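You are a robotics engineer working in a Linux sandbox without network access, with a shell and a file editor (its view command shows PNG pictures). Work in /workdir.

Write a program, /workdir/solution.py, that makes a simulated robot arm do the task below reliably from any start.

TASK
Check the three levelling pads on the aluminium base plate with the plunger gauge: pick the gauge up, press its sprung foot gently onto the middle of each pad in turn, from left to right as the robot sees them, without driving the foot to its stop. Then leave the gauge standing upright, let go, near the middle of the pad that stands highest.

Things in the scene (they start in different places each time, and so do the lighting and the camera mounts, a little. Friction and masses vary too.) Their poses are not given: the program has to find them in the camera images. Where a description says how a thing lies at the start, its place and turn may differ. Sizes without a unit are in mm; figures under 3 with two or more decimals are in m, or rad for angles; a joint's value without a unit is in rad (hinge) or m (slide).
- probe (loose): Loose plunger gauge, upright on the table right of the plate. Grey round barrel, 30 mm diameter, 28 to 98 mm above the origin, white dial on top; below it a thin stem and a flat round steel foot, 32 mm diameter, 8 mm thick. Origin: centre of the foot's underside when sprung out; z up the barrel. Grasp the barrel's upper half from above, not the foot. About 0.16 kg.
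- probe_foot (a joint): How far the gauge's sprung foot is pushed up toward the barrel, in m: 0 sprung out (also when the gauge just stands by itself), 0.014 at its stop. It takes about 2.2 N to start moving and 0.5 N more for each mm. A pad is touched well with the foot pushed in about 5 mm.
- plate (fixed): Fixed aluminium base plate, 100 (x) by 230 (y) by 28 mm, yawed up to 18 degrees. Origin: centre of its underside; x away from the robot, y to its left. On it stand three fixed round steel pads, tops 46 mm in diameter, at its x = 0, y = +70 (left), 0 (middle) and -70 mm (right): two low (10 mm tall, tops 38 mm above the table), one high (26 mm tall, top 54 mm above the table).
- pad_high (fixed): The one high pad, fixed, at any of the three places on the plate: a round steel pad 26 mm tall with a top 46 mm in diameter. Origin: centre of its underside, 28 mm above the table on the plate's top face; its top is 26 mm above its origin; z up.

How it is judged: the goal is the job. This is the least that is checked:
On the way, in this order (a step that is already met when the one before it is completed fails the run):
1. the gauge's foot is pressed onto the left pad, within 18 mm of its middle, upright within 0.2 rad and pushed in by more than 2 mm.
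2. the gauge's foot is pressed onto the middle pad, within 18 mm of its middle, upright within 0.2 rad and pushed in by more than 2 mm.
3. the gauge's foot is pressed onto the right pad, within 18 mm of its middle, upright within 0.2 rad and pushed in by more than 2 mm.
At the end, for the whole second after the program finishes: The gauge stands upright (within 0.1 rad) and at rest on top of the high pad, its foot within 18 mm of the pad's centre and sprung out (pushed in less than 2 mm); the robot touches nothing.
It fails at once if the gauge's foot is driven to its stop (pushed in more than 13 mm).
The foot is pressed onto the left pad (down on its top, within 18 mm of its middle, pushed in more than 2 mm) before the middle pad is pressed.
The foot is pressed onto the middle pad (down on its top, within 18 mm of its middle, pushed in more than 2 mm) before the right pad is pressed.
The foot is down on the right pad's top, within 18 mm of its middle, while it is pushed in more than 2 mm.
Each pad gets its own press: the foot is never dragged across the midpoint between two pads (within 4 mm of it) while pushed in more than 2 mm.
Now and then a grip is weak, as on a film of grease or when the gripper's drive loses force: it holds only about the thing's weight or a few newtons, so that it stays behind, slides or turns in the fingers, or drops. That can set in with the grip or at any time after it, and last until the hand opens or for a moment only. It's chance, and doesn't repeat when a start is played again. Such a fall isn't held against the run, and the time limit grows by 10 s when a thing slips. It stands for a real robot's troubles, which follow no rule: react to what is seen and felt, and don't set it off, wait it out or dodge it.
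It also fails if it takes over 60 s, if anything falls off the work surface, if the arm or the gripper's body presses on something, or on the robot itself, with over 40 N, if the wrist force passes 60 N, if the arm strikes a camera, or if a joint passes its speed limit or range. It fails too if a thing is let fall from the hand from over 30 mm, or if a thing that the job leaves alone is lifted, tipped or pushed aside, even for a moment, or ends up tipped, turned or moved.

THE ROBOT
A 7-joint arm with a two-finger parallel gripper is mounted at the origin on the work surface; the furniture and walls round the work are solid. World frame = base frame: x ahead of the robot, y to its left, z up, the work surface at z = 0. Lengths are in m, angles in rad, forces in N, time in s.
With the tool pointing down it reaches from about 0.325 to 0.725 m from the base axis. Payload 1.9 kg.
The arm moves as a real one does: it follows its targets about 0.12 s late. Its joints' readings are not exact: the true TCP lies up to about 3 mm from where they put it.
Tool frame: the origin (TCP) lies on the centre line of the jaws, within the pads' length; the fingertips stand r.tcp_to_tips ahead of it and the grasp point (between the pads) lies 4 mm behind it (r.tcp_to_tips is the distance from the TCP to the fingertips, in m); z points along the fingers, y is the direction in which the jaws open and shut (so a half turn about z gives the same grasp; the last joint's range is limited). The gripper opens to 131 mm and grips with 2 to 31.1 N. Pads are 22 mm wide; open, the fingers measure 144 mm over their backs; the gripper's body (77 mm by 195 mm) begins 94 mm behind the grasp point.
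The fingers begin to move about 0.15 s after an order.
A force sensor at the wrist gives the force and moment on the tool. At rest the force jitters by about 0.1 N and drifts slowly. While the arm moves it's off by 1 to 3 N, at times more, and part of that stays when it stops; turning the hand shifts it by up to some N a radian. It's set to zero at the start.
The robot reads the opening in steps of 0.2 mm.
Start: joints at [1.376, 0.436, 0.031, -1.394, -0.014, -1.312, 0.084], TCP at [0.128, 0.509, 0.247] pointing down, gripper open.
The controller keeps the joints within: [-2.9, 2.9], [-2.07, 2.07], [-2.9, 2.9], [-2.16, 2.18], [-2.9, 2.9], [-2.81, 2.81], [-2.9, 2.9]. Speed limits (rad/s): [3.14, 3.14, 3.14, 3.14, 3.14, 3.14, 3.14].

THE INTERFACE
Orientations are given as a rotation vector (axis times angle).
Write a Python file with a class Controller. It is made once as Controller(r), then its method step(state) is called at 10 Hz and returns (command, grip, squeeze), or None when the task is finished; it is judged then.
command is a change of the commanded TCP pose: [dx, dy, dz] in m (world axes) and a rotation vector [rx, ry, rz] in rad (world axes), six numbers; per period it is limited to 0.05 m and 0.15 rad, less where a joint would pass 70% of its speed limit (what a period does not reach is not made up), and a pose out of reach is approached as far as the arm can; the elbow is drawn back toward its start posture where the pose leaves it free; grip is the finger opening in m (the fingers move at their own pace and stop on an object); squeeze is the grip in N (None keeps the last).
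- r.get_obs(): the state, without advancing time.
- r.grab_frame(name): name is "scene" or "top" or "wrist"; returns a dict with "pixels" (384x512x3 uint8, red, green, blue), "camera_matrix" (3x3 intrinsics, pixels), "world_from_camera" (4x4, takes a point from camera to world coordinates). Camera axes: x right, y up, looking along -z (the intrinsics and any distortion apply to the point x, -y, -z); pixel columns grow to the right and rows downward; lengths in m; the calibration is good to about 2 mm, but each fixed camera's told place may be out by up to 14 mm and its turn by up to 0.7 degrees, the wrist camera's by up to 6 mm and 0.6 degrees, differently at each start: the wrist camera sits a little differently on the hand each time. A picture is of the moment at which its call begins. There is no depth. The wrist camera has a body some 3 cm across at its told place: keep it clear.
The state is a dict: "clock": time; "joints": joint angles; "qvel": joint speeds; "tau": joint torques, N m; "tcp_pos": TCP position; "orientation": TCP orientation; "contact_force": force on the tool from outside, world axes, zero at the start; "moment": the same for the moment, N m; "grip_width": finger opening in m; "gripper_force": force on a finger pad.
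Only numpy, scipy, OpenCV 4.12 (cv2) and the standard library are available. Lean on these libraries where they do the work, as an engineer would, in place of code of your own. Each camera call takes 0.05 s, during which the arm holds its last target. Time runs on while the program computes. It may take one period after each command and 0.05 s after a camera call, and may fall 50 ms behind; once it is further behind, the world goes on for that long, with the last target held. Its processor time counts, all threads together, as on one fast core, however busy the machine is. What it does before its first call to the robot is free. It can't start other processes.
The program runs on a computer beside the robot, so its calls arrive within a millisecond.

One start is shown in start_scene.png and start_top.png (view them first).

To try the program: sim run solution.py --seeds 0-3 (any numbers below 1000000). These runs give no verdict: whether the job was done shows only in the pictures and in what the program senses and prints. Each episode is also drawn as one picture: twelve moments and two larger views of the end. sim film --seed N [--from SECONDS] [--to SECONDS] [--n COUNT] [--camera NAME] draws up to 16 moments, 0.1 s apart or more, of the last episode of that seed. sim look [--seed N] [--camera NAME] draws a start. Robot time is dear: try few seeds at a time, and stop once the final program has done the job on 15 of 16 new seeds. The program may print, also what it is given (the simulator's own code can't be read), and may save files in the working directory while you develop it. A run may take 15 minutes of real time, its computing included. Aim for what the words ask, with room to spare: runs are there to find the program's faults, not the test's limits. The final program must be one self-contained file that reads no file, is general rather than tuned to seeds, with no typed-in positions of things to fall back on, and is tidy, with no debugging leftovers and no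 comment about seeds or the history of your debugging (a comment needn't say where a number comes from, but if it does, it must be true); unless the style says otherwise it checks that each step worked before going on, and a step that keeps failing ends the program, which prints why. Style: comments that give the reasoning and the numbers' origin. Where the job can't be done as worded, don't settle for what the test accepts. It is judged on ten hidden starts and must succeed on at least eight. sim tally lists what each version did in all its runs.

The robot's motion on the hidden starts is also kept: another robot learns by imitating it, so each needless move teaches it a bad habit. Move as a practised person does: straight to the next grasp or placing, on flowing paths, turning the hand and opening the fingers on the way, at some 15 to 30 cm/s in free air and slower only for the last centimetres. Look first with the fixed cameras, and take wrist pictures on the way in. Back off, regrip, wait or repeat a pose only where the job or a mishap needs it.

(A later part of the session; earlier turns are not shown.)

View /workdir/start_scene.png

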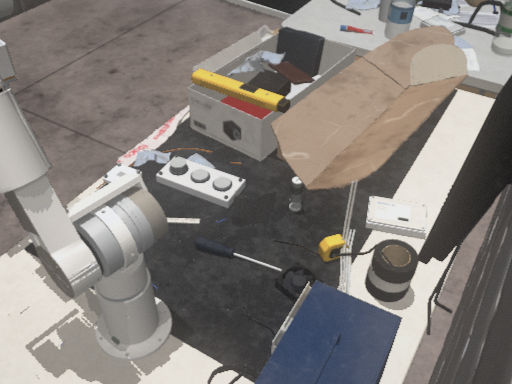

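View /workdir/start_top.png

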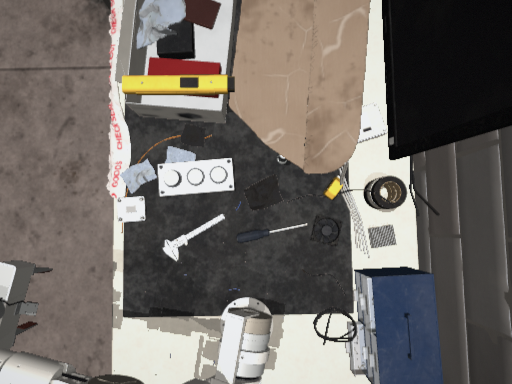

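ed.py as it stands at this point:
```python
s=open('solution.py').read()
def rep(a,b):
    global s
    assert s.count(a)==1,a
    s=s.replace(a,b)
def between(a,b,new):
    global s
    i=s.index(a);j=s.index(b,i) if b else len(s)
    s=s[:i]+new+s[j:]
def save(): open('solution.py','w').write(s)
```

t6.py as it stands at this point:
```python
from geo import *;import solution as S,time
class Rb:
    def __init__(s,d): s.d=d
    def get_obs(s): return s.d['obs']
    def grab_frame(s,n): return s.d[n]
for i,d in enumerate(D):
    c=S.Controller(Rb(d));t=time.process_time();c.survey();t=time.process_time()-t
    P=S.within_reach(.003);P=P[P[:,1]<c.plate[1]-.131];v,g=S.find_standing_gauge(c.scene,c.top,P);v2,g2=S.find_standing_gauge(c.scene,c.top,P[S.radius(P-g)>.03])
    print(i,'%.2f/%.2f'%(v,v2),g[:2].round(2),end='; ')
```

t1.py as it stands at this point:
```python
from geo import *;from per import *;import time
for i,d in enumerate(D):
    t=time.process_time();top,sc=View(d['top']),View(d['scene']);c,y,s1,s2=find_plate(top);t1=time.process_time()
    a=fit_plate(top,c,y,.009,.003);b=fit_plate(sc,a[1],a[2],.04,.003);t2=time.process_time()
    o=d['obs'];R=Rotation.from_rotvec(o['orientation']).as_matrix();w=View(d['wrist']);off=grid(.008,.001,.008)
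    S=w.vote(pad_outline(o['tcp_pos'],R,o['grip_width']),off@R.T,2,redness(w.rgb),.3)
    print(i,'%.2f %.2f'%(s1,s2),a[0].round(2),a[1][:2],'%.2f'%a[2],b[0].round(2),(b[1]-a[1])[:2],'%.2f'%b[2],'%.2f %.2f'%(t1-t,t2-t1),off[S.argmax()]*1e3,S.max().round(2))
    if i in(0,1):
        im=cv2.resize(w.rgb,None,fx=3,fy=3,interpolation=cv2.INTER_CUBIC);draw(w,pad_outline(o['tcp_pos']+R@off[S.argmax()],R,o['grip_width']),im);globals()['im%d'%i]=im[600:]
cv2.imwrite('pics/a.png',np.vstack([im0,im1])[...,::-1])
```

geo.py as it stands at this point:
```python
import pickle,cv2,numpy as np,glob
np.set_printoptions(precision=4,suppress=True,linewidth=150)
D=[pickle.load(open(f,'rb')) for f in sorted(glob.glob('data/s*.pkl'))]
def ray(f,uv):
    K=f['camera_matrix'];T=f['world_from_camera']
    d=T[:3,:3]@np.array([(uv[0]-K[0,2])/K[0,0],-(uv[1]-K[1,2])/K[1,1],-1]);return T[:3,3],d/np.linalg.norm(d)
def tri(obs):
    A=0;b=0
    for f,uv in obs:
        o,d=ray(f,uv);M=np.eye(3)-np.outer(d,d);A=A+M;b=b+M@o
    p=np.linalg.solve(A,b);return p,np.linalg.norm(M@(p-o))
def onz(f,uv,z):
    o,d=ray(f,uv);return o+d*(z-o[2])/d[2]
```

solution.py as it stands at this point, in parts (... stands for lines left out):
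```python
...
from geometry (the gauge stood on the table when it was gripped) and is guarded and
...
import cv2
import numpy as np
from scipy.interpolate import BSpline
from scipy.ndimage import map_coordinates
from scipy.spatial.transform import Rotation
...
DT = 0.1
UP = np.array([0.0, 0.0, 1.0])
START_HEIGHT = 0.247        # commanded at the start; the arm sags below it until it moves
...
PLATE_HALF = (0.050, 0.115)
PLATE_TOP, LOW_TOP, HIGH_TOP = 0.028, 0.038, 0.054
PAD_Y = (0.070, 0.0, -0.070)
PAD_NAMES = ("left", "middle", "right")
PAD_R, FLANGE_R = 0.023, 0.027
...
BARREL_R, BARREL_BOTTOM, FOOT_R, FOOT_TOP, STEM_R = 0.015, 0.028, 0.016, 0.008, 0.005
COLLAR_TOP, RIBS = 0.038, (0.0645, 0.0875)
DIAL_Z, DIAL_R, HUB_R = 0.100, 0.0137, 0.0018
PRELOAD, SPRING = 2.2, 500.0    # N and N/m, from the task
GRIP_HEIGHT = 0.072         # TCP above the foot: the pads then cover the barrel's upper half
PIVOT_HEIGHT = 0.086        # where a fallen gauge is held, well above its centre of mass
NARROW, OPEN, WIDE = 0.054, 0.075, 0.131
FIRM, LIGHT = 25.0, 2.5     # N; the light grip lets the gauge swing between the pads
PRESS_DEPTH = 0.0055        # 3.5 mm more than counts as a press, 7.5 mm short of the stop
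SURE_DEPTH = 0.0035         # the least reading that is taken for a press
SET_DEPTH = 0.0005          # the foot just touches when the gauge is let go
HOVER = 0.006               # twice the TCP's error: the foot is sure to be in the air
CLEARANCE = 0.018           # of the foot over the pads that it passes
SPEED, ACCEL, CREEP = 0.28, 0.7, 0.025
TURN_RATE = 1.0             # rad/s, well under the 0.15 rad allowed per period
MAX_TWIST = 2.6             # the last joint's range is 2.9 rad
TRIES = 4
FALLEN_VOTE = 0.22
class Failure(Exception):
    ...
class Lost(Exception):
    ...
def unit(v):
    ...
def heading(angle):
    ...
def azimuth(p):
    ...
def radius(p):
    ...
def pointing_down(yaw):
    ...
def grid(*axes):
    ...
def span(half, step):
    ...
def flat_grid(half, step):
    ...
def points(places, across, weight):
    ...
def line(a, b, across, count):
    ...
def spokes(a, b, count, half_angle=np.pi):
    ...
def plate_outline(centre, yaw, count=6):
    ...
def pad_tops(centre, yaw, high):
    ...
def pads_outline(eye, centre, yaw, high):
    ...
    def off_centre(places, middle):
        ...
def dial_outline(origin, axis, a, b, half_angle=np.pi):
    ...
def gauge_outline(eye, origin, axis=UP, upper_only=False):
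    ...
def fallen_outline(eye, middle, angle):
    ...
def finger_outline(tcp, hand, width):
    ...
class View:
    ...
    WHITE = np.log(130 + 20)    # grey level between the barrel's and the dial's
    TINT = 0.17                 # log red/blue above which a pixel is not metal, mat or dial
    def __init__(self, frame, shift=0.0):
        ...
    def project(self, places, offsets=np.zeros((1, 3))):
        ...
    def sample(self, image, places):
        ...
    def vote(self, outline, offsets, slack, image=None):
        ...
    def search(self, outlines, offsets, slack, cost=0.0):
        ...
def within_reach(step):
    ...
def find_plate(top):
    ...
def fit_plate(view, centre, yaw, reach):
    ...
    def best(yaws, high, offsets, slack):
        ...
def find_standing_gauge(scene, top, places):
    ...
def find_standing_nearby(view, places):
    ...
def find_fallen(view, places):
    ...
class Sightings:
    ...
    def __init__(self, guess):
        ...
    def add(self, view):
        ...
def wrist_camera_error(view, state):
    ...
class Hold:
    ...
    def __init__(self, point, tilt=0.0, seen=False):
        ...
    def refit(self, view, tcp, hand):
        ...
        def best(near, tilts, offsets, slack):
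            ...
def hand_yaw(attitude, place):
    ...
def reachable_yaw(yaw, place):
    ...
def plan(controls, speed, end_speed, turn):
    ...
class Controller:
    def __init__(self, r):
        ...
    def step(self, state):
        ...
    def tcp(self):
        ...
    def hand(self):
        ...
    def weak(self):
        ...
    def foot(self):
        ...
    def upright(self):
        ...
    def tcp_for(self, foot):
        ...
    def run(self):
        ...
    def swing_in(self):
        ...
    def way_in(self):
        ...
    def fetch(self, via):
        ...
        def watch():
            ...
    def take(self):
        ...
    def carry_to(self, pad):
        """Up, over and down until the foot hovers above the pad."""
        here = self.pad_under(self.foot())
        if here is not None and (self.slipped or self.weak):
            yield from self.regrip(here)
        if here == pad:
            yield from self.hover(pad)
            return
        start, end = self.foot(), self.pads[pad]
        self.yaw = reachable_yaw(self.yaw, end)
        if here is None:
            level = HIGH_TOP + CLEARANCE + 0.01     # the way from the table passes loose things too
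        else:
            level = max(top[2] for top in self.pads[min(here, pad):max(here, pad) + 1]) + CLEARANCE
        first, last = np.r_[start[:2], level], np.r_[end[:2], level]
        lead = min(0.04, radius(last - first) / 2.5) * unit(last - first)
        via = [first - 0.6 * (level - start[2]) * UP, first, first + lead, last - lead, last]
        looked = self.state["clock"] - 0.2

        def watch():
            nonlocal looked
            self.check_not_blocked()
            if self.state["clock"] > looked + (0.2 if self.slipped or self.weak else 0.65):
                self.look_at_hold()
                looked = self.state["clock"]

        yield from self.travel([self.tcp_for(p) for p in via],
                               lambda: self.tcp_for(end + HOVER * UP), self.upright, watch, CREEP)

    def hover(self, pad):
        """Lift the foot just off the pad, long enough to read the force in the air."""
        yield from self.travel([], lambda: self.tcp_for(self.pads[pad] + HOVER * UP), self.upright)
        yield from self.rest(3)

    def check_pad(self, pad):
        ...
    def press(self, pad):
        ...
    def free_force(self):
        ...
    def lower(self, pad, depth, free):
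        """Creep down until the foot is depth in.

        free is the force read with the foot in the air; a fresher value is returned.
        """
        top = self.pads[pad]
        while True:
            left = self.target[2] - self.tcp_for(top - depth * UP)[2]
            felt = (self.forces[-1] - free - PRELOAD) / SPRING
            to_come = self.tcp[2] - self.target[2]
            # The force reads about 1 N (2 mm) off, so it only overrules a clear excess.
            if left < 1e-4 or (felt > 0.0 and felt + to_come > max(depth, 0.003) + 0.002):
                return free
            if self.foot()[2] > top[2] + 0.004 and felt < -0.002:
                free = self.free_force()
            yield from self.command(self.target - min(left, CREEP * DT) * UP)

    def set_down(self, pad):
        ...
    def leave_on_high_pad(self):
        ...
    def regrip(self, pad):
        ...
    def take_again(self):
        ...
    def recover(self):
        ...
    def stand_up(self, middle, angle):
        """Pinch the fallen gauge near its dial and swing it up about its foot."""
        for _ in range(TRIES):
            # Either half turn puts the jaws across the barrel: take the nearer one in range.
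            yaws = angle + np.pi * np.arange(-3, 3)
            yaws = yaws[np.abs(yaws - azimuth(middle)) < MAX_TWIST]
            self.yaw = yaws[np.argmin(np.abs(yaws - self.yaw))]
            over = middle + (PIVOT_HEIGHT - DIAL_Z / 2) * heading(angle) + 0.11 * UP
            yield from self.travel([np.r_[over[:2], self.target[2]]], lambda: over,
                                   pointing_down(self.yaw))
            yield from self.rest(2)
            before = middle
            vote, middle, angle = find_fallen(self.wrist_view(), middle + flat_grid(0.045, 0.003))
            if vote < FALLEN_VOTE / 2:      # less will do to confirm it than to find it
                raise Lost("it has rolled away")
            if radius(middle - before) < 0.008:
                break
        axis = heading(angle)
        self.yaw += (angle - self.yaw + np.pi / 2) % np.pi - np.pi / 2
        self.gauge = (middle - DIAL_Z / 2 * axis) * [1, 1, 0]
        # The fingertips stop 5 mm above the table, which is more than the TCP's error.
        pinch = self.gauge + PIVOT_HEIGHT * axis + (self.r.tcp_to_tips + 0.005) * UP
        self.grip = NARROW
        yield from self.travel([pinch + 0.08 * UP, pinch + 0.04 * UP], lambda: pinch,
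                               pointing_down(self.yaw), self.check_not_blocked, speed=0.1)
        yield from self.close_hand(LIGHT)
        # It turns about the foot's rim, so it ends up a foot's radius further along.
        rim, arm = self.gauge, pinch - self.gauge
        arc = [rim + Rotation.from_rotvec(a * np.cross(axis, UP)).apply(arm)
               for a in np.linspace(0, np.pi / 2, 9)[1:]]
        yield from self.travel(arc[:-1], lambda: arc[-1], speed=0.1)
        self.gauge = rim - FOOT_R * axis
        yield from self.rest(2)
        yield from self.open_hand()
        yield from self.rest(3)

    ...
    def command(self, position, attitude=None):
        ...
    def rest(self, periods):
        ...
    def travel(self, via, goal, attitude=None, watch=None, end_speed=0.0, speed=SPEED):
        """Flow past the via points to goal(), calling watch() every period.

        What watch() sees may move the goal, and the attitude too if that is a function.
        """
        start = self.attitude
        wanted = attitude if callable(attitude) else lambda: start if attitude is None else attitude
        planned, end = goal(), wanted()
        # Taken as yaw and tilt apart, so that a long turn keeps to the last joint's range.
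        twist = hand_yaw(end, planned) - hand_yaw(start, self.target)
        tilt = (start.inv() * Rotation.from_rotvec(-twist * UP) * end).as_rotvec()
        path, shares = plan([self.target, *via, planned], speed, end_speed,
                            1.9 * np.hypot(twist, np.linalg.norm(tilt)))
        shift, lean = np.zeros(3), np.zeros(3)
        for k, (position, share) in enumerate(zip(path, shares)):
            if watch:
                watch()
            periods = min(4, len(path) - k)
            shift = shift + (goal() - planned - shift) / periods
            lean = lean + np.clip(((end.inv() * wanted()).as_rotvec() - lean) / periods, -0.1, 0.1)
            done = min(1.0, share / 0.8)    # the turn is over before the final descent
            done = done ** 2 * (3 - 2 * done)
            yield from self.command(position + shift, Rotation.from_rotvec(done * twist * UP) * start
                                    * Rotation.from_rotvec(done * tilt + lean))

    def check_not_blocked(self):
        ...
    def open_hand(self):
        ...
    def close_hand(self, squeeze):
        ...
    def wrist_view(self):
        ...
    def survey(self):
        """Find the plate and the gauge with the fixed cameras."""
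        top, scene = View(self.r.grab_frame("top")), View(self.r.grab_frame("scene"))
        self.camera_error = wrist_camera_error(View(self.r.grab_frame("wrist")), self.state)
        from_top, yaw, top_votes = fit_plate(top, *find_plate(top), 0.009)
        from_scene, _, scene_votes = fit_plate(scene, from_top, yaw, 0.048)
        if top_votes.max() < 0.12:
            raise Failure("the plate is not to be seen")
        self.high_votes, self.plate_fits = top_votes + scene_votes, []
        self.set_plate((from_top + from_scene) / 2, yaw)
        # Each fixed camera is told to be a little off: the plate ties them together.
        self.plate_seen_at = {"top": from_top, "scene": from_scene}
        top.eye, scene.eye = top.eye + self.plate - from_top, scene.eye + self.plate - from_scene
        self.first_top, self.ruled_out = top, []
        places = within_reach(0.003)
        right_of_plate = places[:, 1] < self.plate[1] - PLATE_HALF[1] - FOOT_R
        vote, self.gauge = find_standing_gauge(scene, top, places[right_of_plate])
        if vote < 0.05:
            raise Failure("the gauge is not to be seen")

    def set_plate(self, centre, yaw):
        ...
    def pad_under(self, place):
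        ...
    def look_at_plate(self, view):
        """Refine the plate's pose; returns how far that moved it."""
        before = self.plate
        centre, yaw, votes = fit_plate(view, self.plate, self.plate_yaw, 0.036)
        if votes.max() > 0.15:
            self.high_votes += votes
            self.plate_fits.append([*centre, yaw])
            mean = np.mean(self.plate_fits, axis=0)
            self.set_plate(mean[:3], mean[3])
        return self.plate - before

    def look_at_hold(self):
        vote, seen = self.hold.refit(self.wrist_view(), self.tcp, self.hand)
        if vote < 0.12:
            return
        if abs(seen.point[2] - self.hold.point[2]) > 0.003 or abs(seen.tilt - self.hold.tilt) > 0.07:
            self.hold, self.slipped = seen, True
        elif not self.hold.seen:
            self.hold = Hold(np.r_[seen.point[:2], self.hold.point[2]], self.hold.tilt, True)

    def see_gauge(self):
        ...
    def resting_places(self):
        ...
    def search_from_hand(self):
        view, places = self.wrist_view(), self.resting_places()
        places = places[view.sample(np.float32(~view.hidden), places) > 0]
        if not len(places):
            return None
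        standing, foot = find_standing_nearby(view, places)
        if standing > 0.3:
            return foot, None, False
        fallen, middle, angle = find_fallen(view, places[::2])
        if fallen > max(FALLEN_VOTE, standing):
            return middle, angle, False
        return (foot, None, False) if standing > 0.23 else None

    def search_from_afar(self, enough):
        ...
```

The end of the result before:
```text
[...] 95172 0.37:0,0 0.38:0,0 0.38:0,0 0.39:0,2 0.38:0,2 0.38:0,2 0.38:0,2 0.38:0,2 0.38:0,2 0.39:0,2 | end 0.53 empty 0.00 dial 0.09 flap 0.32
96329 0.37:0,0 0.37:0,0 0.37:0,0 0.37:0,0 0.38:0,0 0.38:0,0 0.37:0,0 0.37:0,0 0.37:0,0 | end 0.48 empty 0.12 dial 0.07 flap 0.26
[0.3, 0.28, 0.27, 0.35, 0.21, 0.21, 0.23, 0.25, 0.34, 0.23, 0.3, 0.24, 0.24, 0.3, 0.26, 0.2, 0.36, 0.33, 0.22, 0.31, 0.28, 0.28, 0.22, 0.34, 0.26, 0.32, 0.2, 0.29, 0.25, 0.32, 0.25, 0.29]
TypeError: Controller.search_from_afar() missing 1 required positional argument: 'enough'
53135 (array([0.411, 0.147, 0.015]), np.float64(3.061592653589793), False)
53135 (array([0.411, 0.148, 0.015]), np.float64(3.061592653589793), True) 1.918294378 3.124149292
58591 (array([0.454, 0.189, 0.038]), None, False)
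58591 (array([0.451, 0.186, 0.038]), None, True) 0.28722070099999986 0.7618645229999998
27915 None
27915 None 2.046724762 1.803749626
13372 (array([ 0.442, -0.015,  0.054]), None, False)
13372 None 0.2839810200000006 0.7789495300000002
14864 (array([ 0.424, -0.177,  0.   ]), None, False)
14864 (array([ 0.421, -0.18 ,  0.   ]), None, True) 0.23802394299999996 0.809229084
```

```bash
cd /workdir; cat > hook.py <<'E'
_B2=Controller
class Controller(_B2):
    def step(s,st):
        out=super().step(st)
        if out is None: return None
        if not hasattr(s,'k'): s.k={96329:0,27915:1,70341:2,13372:3}[int(abs(s._fr[0][1]['world_from_camera'][0,3])*1e7%1e5)];s.t=None;s.on=False
        if s.hold and s.t is None:
            if [s.tcp[1]>s.gauge[1]+.1, s.pad_under(s.foot())==1 and s.foot()[2]<s.pads[1][2]+.006,True,True][s.k]: s.t=st['clock'];s.on=True;print('weak',s.k,s.t)
        if not s.hold: s.on=False
        if s.on and s.k<2: return out[0],out[1],2
        if s.on and st['clock']<s.t+.5: return out[0],.038,25
        return out
E
cat solution.py dev_tail.py hook.py > dev2.py; sim run dev2.py --seeds 3,5,6,7 | grep -v "plate \[\|drawn"
```

```text
seed 3: ran (16.7 s, 0.05 s of it while the program computed)
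  peaks (forces smoothed over 0.04 s; joint_speed as a share of its limit): {'wrist_N': 3.47, 'joint_speed': 0.33}
  printed:
       gauge 0.17 0.17 [ 0.453  -0.1525  0.    ] [ 3. -1.]
       gauge 0.61 0.61 [ 0.452  -0.1525  0.    ] [ 2. -1.]
       gauge 0.90 0.90 [ 0.452  -0.1525  0.    ] [ 2. -1.]
       hold 0.37 [ 0.   0.  -0.7] 0.00
    weak 0 5.95
    The grip has slipped: gripping afresh on the left pad
       gauge 0.42 0.42 [0.4492 0.1831 0.038 ] [1. 0.]
       hold 0.37 [0.  0.  0.2] 0.00
    left pad: foot pushed in 6.1 mm by the force
    middle pad: foot pushed in 5.8 mm by the force
    right pad: foot pushed in 6.1 mm by the force
       gauge 0.48 0.48 [0.4628 0.0439 0.054 ] [0. 0.]
    Gauge left on the right pad, 0 mm from its middle
    tag 96329 err [ 0. -1.  2.] high 2
seed 5: ran (17.11 s, 0.06 s of it while the program computed)
  peaks (forces smoothed over 0.04 s; joint_speed as a share of its limit): {'wrist_N': 3.82, 'joint_speed': 0.35}
  printed:
       gauge 0.42 0.42 [ 0.485  -0.1175  0.    ] [0. 1.]
       gauge 0.74 0.74 [ 0.485  -0.1175  0.    ] [0. 1.]
       hold 0.40 [-0.5  0.5 -0.8] 0.00
    left pad: foot pushed in 6.1 mm by the force
    weak 1 9.2083
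    middle pad: foot pushed in 3.9 mm by the force
    The grip has slipped: gripping afresh on the middle pad
       gauge 0.42 0.42 [0.501  0.0925 0.054 ] [-2. -1.]
       hold 0.39 [0.5 0.5 0.3] 0.00
    right pad: foot pushed in 4.7 mm by the force
       gauge 0.45 0.45 [0.503  0.0925 0.054 ] [ 0. -1.]
    Gauge left on the middle pad, 1 mm from its middle
    tag 27915 err [-4. -2. -3.] high 1
seed 6: ran (23.03 s, 0.53 s of it while the program computed)
  peaks (forces smoothed over 0.04 s; joint_speed as a share of its limit): {'wrist_N': 3.94, 'joint_speed': 0.37}
  printed:
       gauge 0.11 0.11 [ 0.4785 -0.2225  0.    ] [-2. 10.]
       gauge 0.24 0.24 [ 0.4785 -0.2235  0.    ] [-2.  9.]
       gauge 0.23 0.24 [ 0.4785 -0.2235  0.    ] [-2.  9.]
       gauge 0.16 0.24 [ 0.4785 -0.2235  0.    ] [-2.  9.]
       gauge 0.12 0.24 [ 0.4785 -0.2235  0.    ] [-2.  9.]
       hold 0.00 [-2.  -1.  -0.8] 0.00
    weak 2 5.0
       hold 0.00 [-2.  -1.  -0.8] 0.00
       hold 0.00 [-2.  -1.  -0.8] 0.00
       hold 0.00 [-2.  -1.  -0.8] 0.00
    Looking for the gauge again: it slipped out of the fingers
       gauge 0.01 0.00 [ 0.481 -0.231  0.   ] [0. 0.]
    slow 7.2 0.6991704479999999
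       gauge 0.01 0.00 [ 0.481 -0.231  0.   ] [0. 0.]
       gauge 0.02 0.00 [ 0.481 -0.231  0.   ] [0. 0.]
       gauge 0.02 0.00 [ 0.481 -0.231  0.   ] [0. 0.]
       gauge 0.12 0.12 [ 0.479 -0.222  0.   ] [-2.  9.]
       gauge 0.22 0.22 [ 0.479 -0.223  0.   ] [-2.  8.]
       gauge 0.26 0.26 [ 0.479 -0.223  0.   ] [-2.  8.]
       gauge 0.18 0.26 [ 0.479 -0.223  0.   ] [-2.  8.]
       hold 0.00 [-2.  -1.   0.3] 0.00
       hold 0.00 [-2.  -1.   0.3] 0.00
       hold 0.42 [-0.   1.   0.3] 0.00
    left pad: foot pushed in 7.1 mm by the force
    middle pad: foot pushed in 4.3 mm by the force
    right pad: foot pushed in 6.2 mm by the force
       gauge 0.47 0.47 [0.442 0.192 0.054] [ 0. -1.]
    Gauge left on the middle pad, 1 mm from its middle
    tag 70341 err [ 1. -2.  4.] high 1
seed 7: ran (18.45 s, 0.05 s of it while the program computed)
  peaks (forces smoothed over 0.04 s; joint_speed as a share of its limit): {'wrist_N': 3.7, 'joint_speed': 0.32}
  printed:
       gauge 0.41 0.41 [ 0.426  -0.1755  0.    ] [5. 4.]
       gauge 0.78 0.78 [ 0.426  -0.1755  0.    ] [5. 4.]
       hold 0.37 [ 0.   0.5 -0.7] 0.00
    weak 3 4.7
       hold 0.29 [ 1.5 -0.5  0.3] 0.00
       hold 0.23 [ 2.5 -0.5 22.3] -0.02
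       hold 0.18 [ 4.  -1.  53.3] -0.06
    Looking for the gauge again: it slipped out of the fingers
       gauge 0.50 0.50 [ 0.425 -0.176  0.   ] [1. 1.]
       gauge 0.85 0.85 [ 0.425 -0.176  0.   ] [1. 1.]
       gauge 1.08 1.08 [ 0.425 -0.176  0.   ] [1. 1.]
       hold 0.38 [1.  0.5 0.2] 0.00
    left pad: foot pushed in 6.8 mm by the force
    middle pad: foot pushed in 5.4 mm by the force
    right pad: foot pushed in 4.4 mm by the force
       gauge 0.49 0.49 [ 0.4428 -0.0158  0.054 ] [-1.  0.]
    Gauge left on the right pad, 1 mm from its middle
    tag 13372 err [1. 1. 1.] high 2
4 run
```

```bash
cd /workdir; sed -n 1,60p solution.py; sed -n 210,470p solution.py; python3 -m pyflakes solution.py; awk 'length>104' solution.py
```

```text
"""Check three levelling pads with a plunger gauge and leave it on the high one.

Seeing: the known outlines of the plate, the gauge and the finger pads are projected
into a picture for many candidate poses, and every outline point votes on whether the
brightness steps the right way there. Hidden points abstain, so clutter in front of a
thing weakens its vote but does not move it.

Doing: the job is one generator that yields a command per period. Press depth comes
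from geometry (the gauge stood on the table when it was gripped) and is guarded and
confirmed by the wrist force. The wrist camera watches for slips in the fingers.
"""
import cv2
import numpy as np
from scipy.interpolate import BSpline
from scipy.ndimage import map_coordinates
from scipy.spatial.transform import Rotation

cv2.setNumThreads(1)

DT = 0.1
UP = np.array([0.0, 0.0, 1.0])
START_HEIGHT = 0.247        # commanded at the start; the arm sags below it until it moves

# Plate and pads, from the task; the dark flange round each pad was measured in pictures.
PLATE_HALF = (0.050, 0.115)
PLATE_TOP, LOW_TOP, HIGH_TOP = 0.028, 0.038, 0.054
PAD_Y = (0.070, 0.0, -0.070)
PAD_NAMES = ("left", "middle", "right")
PAD_R, FLANGE_R = 0.023, 0.027

# Gauge. Barrel and foot are from the task; the rest was measured in wrist pictures.
BARREL_R, BARREL_BOTTOM, FOOT_R, FOOT_TOP, STEM_R = 0.015, 0.028, 0.016, 0.008, 0.005
COLLAR_TOP, RIBS = 0.038, (0.0645, 0.0875)
DIAL_Z, DIAL_R, HUB_R = 0.100, 0.0137, 0.0018
PRELOAD, SPRING = 2.2, 500.0    # N and N/m, from the task

GRIP_HEIGHT = 0.072         # TCP above the foot: the pads then cover the barrel's upper half
PIVOT_HEIGHT = 0.086        # where a fallen gauge is held, well above its centre of mass
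NARROW, OPEN, WIDE = 0.054, 0.075, 0.131
FIRM, LIGHT = 25.0, 2.5     # N; the light grip lets the gauge swing between the pads
PRESS_DEPTH = 0.0055        # 3.5 mm more than counts as a press, 7.5 mm short of the stop
SURE_DEPTH = 0.0035         # the least reading that is taken for a press
SET_DEPTH = 0.0005          # the foot just touches when the gauge is let go
HOVER = 0.006               # twice the TCP's error: the foot is sure to be in the air
CLEARANCE = 0.018           # of the foot over the pads that it passes

SPEED, ACCEL, CREEP = 0.28, 0.7, 0.025
TURN_RATE = 1.0             # rad/s, well under the 0.15 rad allowed per period
MAX_TWIST = 2.6             # the last joint's range is 2.9 rad
TRIES = 4
FALLEN_VOTE = 0.22


class Failure(Exception):
    """The job cannot go on; the message says why."""


class Lost(Exception):
    """The gauge is not where it should be, and has to be found again."""

# ---------------------------------------------------------------- seeing

class View:
    """One picture and its camera, whose told place is corrected by shift."""

    WHITE = np.log(130 + 20)    # grey level between the barrel's and the dial's
    TINT = 0.17                 # log red/blue above which a pixel is not metal, mat or dial

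    def __init__(self, frame, shift=0.0):
        pose = frame["world_from_camera"]
        self.eye = pose[:3, 3] + shift
        self.matrix = frame["camera_matrix"] @ np.diag([1.0, -1.0, -1.0]) @ pose[:3, :3].T
        self.focal = frame["camera_matrix"][0, 0]
        # On a log scale an edge is as strong in shadow as in full light.
        self.colour = np.log(frame["pixels"].astype(np.float32) + 20)
        self.light = cv2.cvtColor(self.colour, cv2.COLOR_RGB2GRAY)
        self.hidden = cv2.blur(self.colour[..., 0] - self.colour[..., 2], (3, 3)) > self.TINT
        self.blurred = {}

    def project(self, places, offsets=np.zeros((1, 3))):
        """Pixel columns and rows of the places, one row of each for every offset."""
        a = ((places - self.eye) @ self.matrix.T).astype(np.float32)
        b = (offsets @ self.matrix.T).astype(np.float32)
        depth = np.maximum(b[:, 2:] + a[:, 2], 1e-3)
        return (b[:, :1] + a[:, 0]) / depth, (b[:, 1:2] + a[:, 1]) / depth

    def sample(self, image, places):
        """The image's values at the places; 0 outside the picture."""
        u, v = self.project(np.zeros((1, 3)), places)
        return map_coordinates(image, [v[:, 0], u[:, 0]], order=0)

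    def vote(self, outline, offsets, slack, image=None):
        """Agreement (-1 to 1) of the picture with the outline moved by each offset.

        slack is how far (m) the outline may lie off an edge and still feel it.
        """
        if len(offsets) > 30000:    # cv2.remap takes fewer than 2 ** 15 rows
            return np.concatenate([self.vote(outline, half, slack, image)
                                   for half in np.array_split(offsets, 2)])
        places, across, weights = outline[:, :3], outline[:, 3:6], outline[:, 6]
        gap = max(1.0, round(2 * slack * self.focal / np.linalg.norm(places[0] - self.eye)) / 2)
        if image is None:
            if gap not in self.blurred:
                smooth = cv2.GaussianBlur(self.light, (0, 0), gap / 2)
                self.blurred[gap] = np.where(self.hidden, np.float32(np.nan), smooth)
            image = self.blurred[gap]
        du, dv = np.subtract(self.project(places + 1e-3 * across), self.project(places))[:, 0]
        scale = gap / np.maximum(np.hypot(du, dv), 1e-6)
        u, v = self.project(places, offsets)
        behind, ahead = (cv2.remap(image, u + k * scale * du, v + k * scale * dv,
                                   cv2.INTER_LINEAR, borderValue=np.nan) for k in (-1, 1))
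        ahead[:, ~across.any(axis=1)] = self.WHITE
        step = (behind - ahead) * np.sign(weights).astype(np.float32)
        # Saturated, so that many fair edges outvote a few glaring ones. A point that is
        # in plain sight and shows no edge counts a little against; a hidden one does not.
        votes = np.nan_to_num(step / (np.abs(step) + 0.25) - 0.15, copy=False)
        return votes @ (np.abs(weights) / np.abs(weights).sum()).astype(np.float32)

    def search(self, outlines, offsets, slack, cost=0.0):
        """The best vote less cost, the index of its outline, and its offset."""
        votes = np.array([self.vote(outline, offsets, slack) for outline in outlines]) - cost
        i, j = np.unravel_index(votes.argmax(), votes.shape)
        return float(votes[i, j]), i, offsets[j]


def within_reach(step):
    """Places on the table ahead of the robot that the hand can stand over."""
    places = grid(np.arange(0.1, 0.7, step), span(0.6, step), [0.0])
    return places[(radius(places) > 0.31) & (radius(places) < 0.68)
                  & (places[:, 0] > 0.8 * np.abs(places[:, 1]))]


def find_plate(top):
    places, yaws = within_reach(0.008), np.radians(np.linspace(-18, 18, 7))
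    middle = places.mean(axis=0)
    _, i, offset = top.search([plate_outline(middle, yaw, 4) for yaw in yaws],
                              places - middle, 0.006)
    return middle + offset, yaws[i]


def fit_plate(view, centre, yaw, reach):
    """Centre and yaw of the plate near a guess, and a vote for each pad being the high one."""
    def best(yaws, high, offsets, slack):
        outlines = [np.vstack([plate_outline(centre, y), pads_outline(view.eye, centre, y, high)])
                    for y in yaws]
        vote, i, offset = view.search(outlines, offsets, slack)
        return vote, centre + offset, yaws[i]

    _, centre, yaw = best(yaw + span(0.04, 0.04), None, flat_grid(reach, 0.003), 0.002)
    fits = [best(yaw + span(0.02, 0.02), high, flat_grid(0.004, 0.001), 0.001) for high in range(3)]
    votes = np.array([fit[0] for fit in fits])
    return *fits[votes.argmax()][1:], votes


def find_standing_gauge(scene, top, places):
    """The best of the places. The top camera is often blind to the dial, so it only adds."""
    middle = places.mean(axis=0)
    votes = scene.vote(gauge_outline(scene.eye, middle), places - middle, 0.002)
    dial = top.vote(dial_outline(middle, UP, heading(0), heading(np.pi / 2)), places - middle, 0.004)
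    votes = votes + 0.25 * np.maximum(dial, 0.0)
    return float(votes.max()), places[votes.argmax()]


def find_standing_nearby(view, places):
    """The best of the places for a near camera, which sees each patch from another side."""
    patches = np.unique(np.round(places / [0.05, 0.05, 0.005]), axis=0, return_inverse=True)[1].ravel()
    fits = [(-1.0, None)]
    for i in np.unique(patches):
        patch = places[patches == i]
        middle = patch.mean(axis=0)
        outline = gauge_outline(view.eye, middle, upper_only=middle[2] > 0)
        vote, _, offset = view.search([outline], patch - middle, 0.002)
        fits.append((vote, middle + offset))
    return max(fits, key=lambda fit: fit[0])


def find_fallen(view, places):
    """Vote, middle and heading of the gauge on its side over one of the places."""
    places = places * [1, 1, 0] + BARREL_R * UP
    fits, centre = [], places.mean(axis=0)
    for angle in np.arange(32) * np.pi / 16:
        _, _, offset = view.search([fallen_outline(view.eye, centre, angle)], places - centre, 0.003)
        middle, angles = centre + offset, angle + span(0.08, 0.04)
        vote, i, offset = view.search([fallen_outline(view.eye, middle, a) for a in angles],
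                                      flat_grid(0.005, 0.001), 0.0015)
        fits.append((vote, middle + offset, angles[i]))
    return max(fits, key=lambda fit: fit[0])


class Sightings:
    """Wrist pictures of the standing gauge, pooled: each may show only a sliver of it."""

    def __init__(self, guess):
        self.guess, self.offsets = guess, flat_grid(0.028, 0.001)
        self.votes = np.zeros(len(self.offsets))
        self.confidence = 0.0
        self.absent = False     # the place was in plain sight and the gauge was not there

    def add(self, view):
        """Take in a picture; returns the likeliest place of the foot."""
        outline = gauge_outline(view.eye, self.guess, upper_only=self.guess[2] > 0)
        votes = view.vote(outline, self.offsets, 0.0015)
        self.votes = 0.7 * self.votes + np.maximum(votes, 0.0)  # later pictures are from nearer
        best = np.argmax(self.votes - 100 * radius(self.offsets) ** 2)
        self.confidence = max(self.confidence, self.votes[best])
        in_sight = view.sample(np.float32(~view.hidden), outline[:, :3]).mean() > 0.8
        self.absent = self.confidence < 0.12 and (in_sight or self.absent)
        return self.guess + self.offsets[best]


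def wrist_camera_error(view, state):
    """Where the wrist camera really is, less its told place, in the tool frame."""
    hand = Rotation.from_rotvec(state["orientation"])
    outline = finger_outline(state["tcp_pos"], hand, state["grip_width"])
    redness = cv2.GaussianBlur(view.colour[..., 0] - view.colour[..., 1], (0, 0), 1.0)
    errors = grid(*[span(0.008, 0.001)] * 3)
    return errors[view.vote(outline, -hand.apply(errors), 0.001, redness).argmax()]


class Hold:
    """How the gauge sits in the hand: it can slide and turn, but only in the jaws' plane."""

    def __init__(self, point, tilt=0.0, seen=False):
        self.point = point      # of the gauge's axis at GRIP_HEIGHT, in the tool frame
        self.tilt = tilt        # about the tool's y
        self.seen = seen
        self.turn = Rotation.from_rotvec([0.0, tilt, 0.0])
        self.axis = self.turn.apply(-UP)
        self.foot = point - GRIP_HEIGHT * self.axis

    def refit(self, view, tcp, hand):
        """The vote for the hold that the picture shows, and that hold.

        One camera hardly tells a slide from a sideways shift along its line of sight.
        In the first picture the height is known from the grip, and in later ones the
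        sideways place is known from the first; straying from what is known costs votes.
        """
        stiffness = np.array([80.0, 80.0, 3.0] if self.seen else [0.0, 0.0, 20.0])

        def best(near, tilts, offsets, slack):
            holds = [Hold(near.point, near.tilt + tilt) for tilt in tilts]
            outlines = [gauge_outline(view.eye, tcp + hand.apply(h.foot), hand.apply(h.axis), True)
                        for h in holds]
            cost = (np.abs(near.point + offsets - self.point) @ stiffness
                    + 0.4 * np.abs(near.tilt + tilts - self.tilt)[:, None])
            vote, i, offset = view.search(outlines, hand.apply(offsets), slack, np.minimum(cost, 0.1))
            return vote, Hold(near.point + hand.inv().apply(offset), holds[i].tilt, True)

        _, rough = best(self, span(0.6, 0.06),
                        grid(span(0.014, 0.002), [0.0], np.arange(-0.014, 0.031, 0.002)), 0.001)
        fine = grid(span(0.002, 0.0005), span(0.001, 0.0005), span(0.003, 0.001))
        return max((best(near, span(0.02, 0.02), fine, 0.0005) for near in (self, rough)),
                   key=lambda fit: fit[0])


# ---------------------------------------------------------------- moving

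def hand_yaw(attitude, place):
    """The hand's yaw at a place, taken within half a turn of the arm's own heading."""
    twist = azimuth(attitude.apply([1.0, 0.0, 0.0])) - azimuth(place)
    return azimuth(place) + (twist + np.pi) % (2 * np.pi) - np.pi


def reachable_yaw(yaw, place):
    return azimuth(place) + np.clip(yaw - azimuth(place), -MAX_TWIST, MAX_TWIST)


def plan(controls, speed, end_speed, turn):
    """Positions, one per period, along the smooth curve that the control points frame.

    Also returns the share of the way done at each. The pace is limited in bends, over
    the last 15 mm, and so that the hand has time to turn through the given angle.
    """
    degree = min(2, len(controls) - 1)
    inner = np.linspace(0, 1, len(controls) - degree + 1)
    curve = BSpline(np.r_[[0] * degree, inner, [1] * degree], np.array(controls), degree)
    dense = curve(np.linspace(0, 1, 400))
    way = np.r_[0, np.cumsum(np.linalg.norm(np.diff(dense, axis=0), axis=1) + 1e-9)]
    s = np.linspace(0, way[-1], 200)
    path = np.column_stack([np.interp(s, way, c) for c in dense.T])
    bend = np.linalg.norm(np.gradient(np.gradient(path, s, axis=0), s, axis=0), axis=1)
    limit = np.minimum(speed, np.sqrt(ACCEL / (bend + 1e-6)))
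    limit = np.minimum(limit, TURN_RATE * s[-1] / (turn + 1e-6))
    limit = np.minimum(limit, np.where(s[-1] - s < 0.015, 0.07, speed))
    limit[0], limit[-1] = 0.0, min(end_speed, limit[-1])
    pace = np.sqrt((limit ** 2 + 2 * ACCEL * np.abs(s[:, None] - s)).min(axis=1))
    time = np.r_[0, np.cumsum(2 * np.diff(s) / (pace[1:] + pace[:-1]))]
    ticks = np.linspace(0, time[-1], max(1, int(np.ceil(time[-1] / DT))) + 1)[1:]
    return (np.column_stack([np.interp(ticks, time, c) for c in path.T]),
            np.interp(ticks, time, s) / s[-1])


class Controller:
    def __init__(self, r):
        self.r = r
        self.state = r.get_obs()
        self.target = np.r_[self.tcp[:2], START_HEIGHT]
        self.yaw = hand_yaw(self.hand, self.tcp)
        self.attitude = pointing_down(self.yaw)
        self.grip, self.squeeze = WIDE, FIRM
        self.hold = None        # a Hold while the gauge is in the hand
        self.slipped = False
        self.forces = []        # upward force on the tool, one per period
        self.job = self.run()

    def step(self, state):
        self.state = state
        self.forces.append(state["contact_force"][2])
        try:
            return next(self.job), self.grip, self.squeeze
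        except StopIteration:
            return None
        except Failure as why:
            print("Gave up:", why)
            return None

    @property
    def tcp(self):
        return self.state["tcp_pos"]

    @property
            if width < 0.04 and (self.state["gripper_force"] > 0.8 * squeeze or before - width < 0.0005):
```

```bash
cd /workdir; python3 - <<'E'
from ed import *
rep("TRIES = 4\nFALLEN_VOTE = 0.22\n",'''TRIES = 4

# Least votes that count as a find. In clear view the plate or the gauge gets 0.3 to 0.5.
PLATE_VOTE = 0.15           # a plate partly covered by scraps still gets over 0.2
CONFIRM_VOTE = 0.12         # for the gauge at a place where it is already expected
SEARCH_VOTE = 0.23          # for the gauge anywhere in a picture, among look-alikes
''')
rep("if top_votes.max() < 0.12:","if top_votes.max() < PLATE_VOTE:")
rep("if votes.max() > 0.15:","if votes.max() > PLATE_VOTE:")
rep("self.confidence < 0.12 and","self.confidence < CONFIRM_VOTE and")
rep("if vote < 0.12:","if vote < CONFIRM_VOTE:")
rep("if vote < FALLEN_VOTE / 2:      # less will do to confirm it than to find it","if vote < CONFIRM_VOTE:")
rep("if standing > 0.23 else","if standing > SEARCH_VOTE else")
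import ed; ed.s=ed.s.replace("FALLEN_VOTE","SEARCH_VOTE")
rep("        if vote < 0.05:\n","        if vote < CONFIRM_VOTE / 2:     # it may be half hidden; the wrist camera will check\n")
rep("Agreement (-1 to 1) of","Agreement (at most 0.85) of")
rep('''        best = np.argmax(self.votes''','''        # Straying 20 mm from the guess costs 0.04, which only settles weak evidence.
        best = np.argmax(self.votes''')
rep('''        self.forces = []        # upward force on the tool, one per period
''','''        self.forces = []        # upward force on the tool, one per period
        self.plate_fits = []    # centre and yaw of the plate in each wrist picture of it
        self.ruled_out = []     # places where the gauge seemed to be and was not
''')
rep("self.high_votes, self.plate_fits = top_votes + scene_votes, []","self.high_votes = top_votes + scene_votes")
rep("self.first_top, self.ruled_out = top, []","self.first_top = top")
rep('''            if width < 0.04 and (self.state["gripper_force"] > 0.8 * squeeze or before - width < 0.0005):
''','''            gripping = self.state["gripper_force"] > 0.8 * squeeze or before - width < 0.0005
            if width < 0.04 and gripping:
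''')
rep('''    patches = np.unique(np.round(places / [0.05, 0.05, 0.005]), axis=0, return_inverse=True)[1].ravel()
''','''    cells = np.round(places / [0.05, 0.05, 0.005])
    patches = np.unique(cells, axis=0, return_inverse=True)[1].ravel()
''')
rep('''                looked = self.state["clock"]
''','''                if not self.plate_fits:     # the fixed cameras alone are too rough to aim by
                    self.look_at_plate(self.wrist_view())
                looked = self.state["clock"]
''')
rep('''        yield from self.travel([self.tcp_for(p) for p in via],
                               lambda: self.tcp_for(end + HOVER * UP), self.upright, watch, CREEP)''','''        yield from self.travel([self.tcp_for(p) for p in via],
                               lambda: self.tcp_for(self.pads[pad] + HOVER * UP),
                               self.upright, watch, CREEP)''')
rep("        # Taken as yaw and tilt apart,","        # The turn is split into yaw and tilt,")
rep("so that a long turn keeps to","so that a long one keeps to")
rep('''            return
        if abs(seen.point[2]''','''            return
        # Without a slip the fit wavers by up to 2 mm and 0.02 rad.
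        if abs(seen.point[2]''')
rep("# The force reads about 1 N (2 mm) off,","# The force can read 1 N (2 mm) off,")
save()
E
python3 t6.py; python3 t1.py | awk '{print}' >/dev/null; python3 - <<'E'
from geo import *;import solution as S
print(sorted(round(float(S.fit_plate(v,*S.find_plate(v),.009)[2].max()),2) for v in (S.View(d['top']) for d in D))[:6])
E
sim run solution.py --seeds 100-107 | grep -v drawn
```

```text
[0.27, 0.34, 0.34, 0.34, 0.35, 0.35]
seed 100: ran (16.82 s, 0.07 s of it while the program computed)
  peaks (forces smoothed over 0.04 s; joint_speed as a share of its limit): {'wrist_N': 3.49, 'joint_speed': 0.29}
  printed:
    left pad: foot pushed in 5.4 mm by the force
    middle pad: foot pushed in 6.0 mm by the force
    right pad: foot pushed in 4.7 mm by the force
    Gauge left on the middle pad, 0 mm from its middle
seed 101: ran (15.92 s, 0.07 s of it while the program computed)
  peaks (forces smoothed over 0.04 s; joint_speed as a share of its limit): {'wrist_N': 3.54, 'joint_speed': 0.29}
  printed:
    left pad: foot pushed in 4.5 mm by the force
    middle pad: foot pushed in 5.6 mm by the force
    right pad: foot pushed in 5.8 mm by the force
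    Gauge left on the right pad, 1 mm from its middle
seed 102: ran (17.64 s, 0.09 s of it while the program computed)
  peaks (forces smoothed over 0.04 s; joint_speed as a share of its limit): {'wrist_N': 3.64, 'joint_speed': 0.24}
  printed:
    left pad: foot pushed in 5.0 mm by the force
    middle pad: foot pushed in 5.4 mm by the force
    right pad: foot pushed in 6.5 mm by the force
    Gauge left on the middle pad, 1 mm from its middle
seed 103: ran (17.43 s, 0.08 s of it while the program computed)
  peaks (forces smoothed over 0.04 s; joint_speed as a share of its limit): {'wrist_N': 3.59, 'joint_speed': 0.23}
  printed:
    left pad: foot pushed in 5.2 mm by the force
    middle pad: foot pushed in 5.7 mm by the force
    right pad: foot pushed in 5.4 mm by the force
    Gauge left on the left pad, 1 mm from its middle
seed 104: ran (16.3 s)
  peaks (forces smoothed over 0.04 s; joint_speed as a share of its limit): {'wrist_N': 3.7, 'joint_speed': 0.32}
  printed:
    left pad: foot pushed in 6.1 mm by the force
    middle pad: foot pushed in 5.7 mm by the force
    right pad: foot pushed in 5.5 mm by the force
    Gauge left on the middle pad, 1 mm from its middle
seed 105: ran (15.25 s, 0.1 s of it while the program computed)
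  peaks (forces smoothed over 0.04 s; joint_speed as a share of its limit): {'wrist_N': 3.65, 'joint_speed': 0.29}
  printed:
    left pad: foot pushed in 6.0 mm by the force
    middle pad: foot pushed in 5.3 mm by the force
    right pad: foot pushed in 5.1 mm by the force
    Gauge left on the right pad, 1 mm from its middle
seed 106: ran (16.51 s, 0.06 s of it while the program computed)
  peaks (forces smoothed over 0.04 s; joint_speed as a share of its limit): {'wrist_N': 3.74, 'joint_speed': 0.32}
  printed:
    left pad: foot pushed in 6.0 mm by the force
    middle pad: foot pushed in 7.3 mm by the force
    right pad: foot pushed in 5.4 mm by the force
    Gauge left on the middle pad, 0 mm from its middle
seed 107: ran (17.37 s, 0.07 s of it while the program computed)
  peaks (forces smoothed over 0.04 s; joint_speed as a share of its limit): {'wrist_N': 3.61, 'joint_speed': 0.27}
  printed:
    left pad: foot pushed in 6.3 mm by the force
    middle pad: foot pushed in 6.0 mm by the force
    right pad: foot pushed in 6.5 mm by the force
    Gauge left on the left pad, 1 mm from its middle
8 run
Traceback (most recent call last):
  File "/workdir/t6.py", line 8, in <module>
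    P=S.within_reach(.003);P=P[P[:,1]<c.plate[1]-.131];v,g=S.find_standing_gauge(c.scene,c.top,P);v2,g2=S.find_standing_gauge(c.scene,c.top,P[S.radius(P-g)>.03])
                                                                                 ^^^^^^^
AttributeError: 'Controller' object has no attribute 'scene'
```

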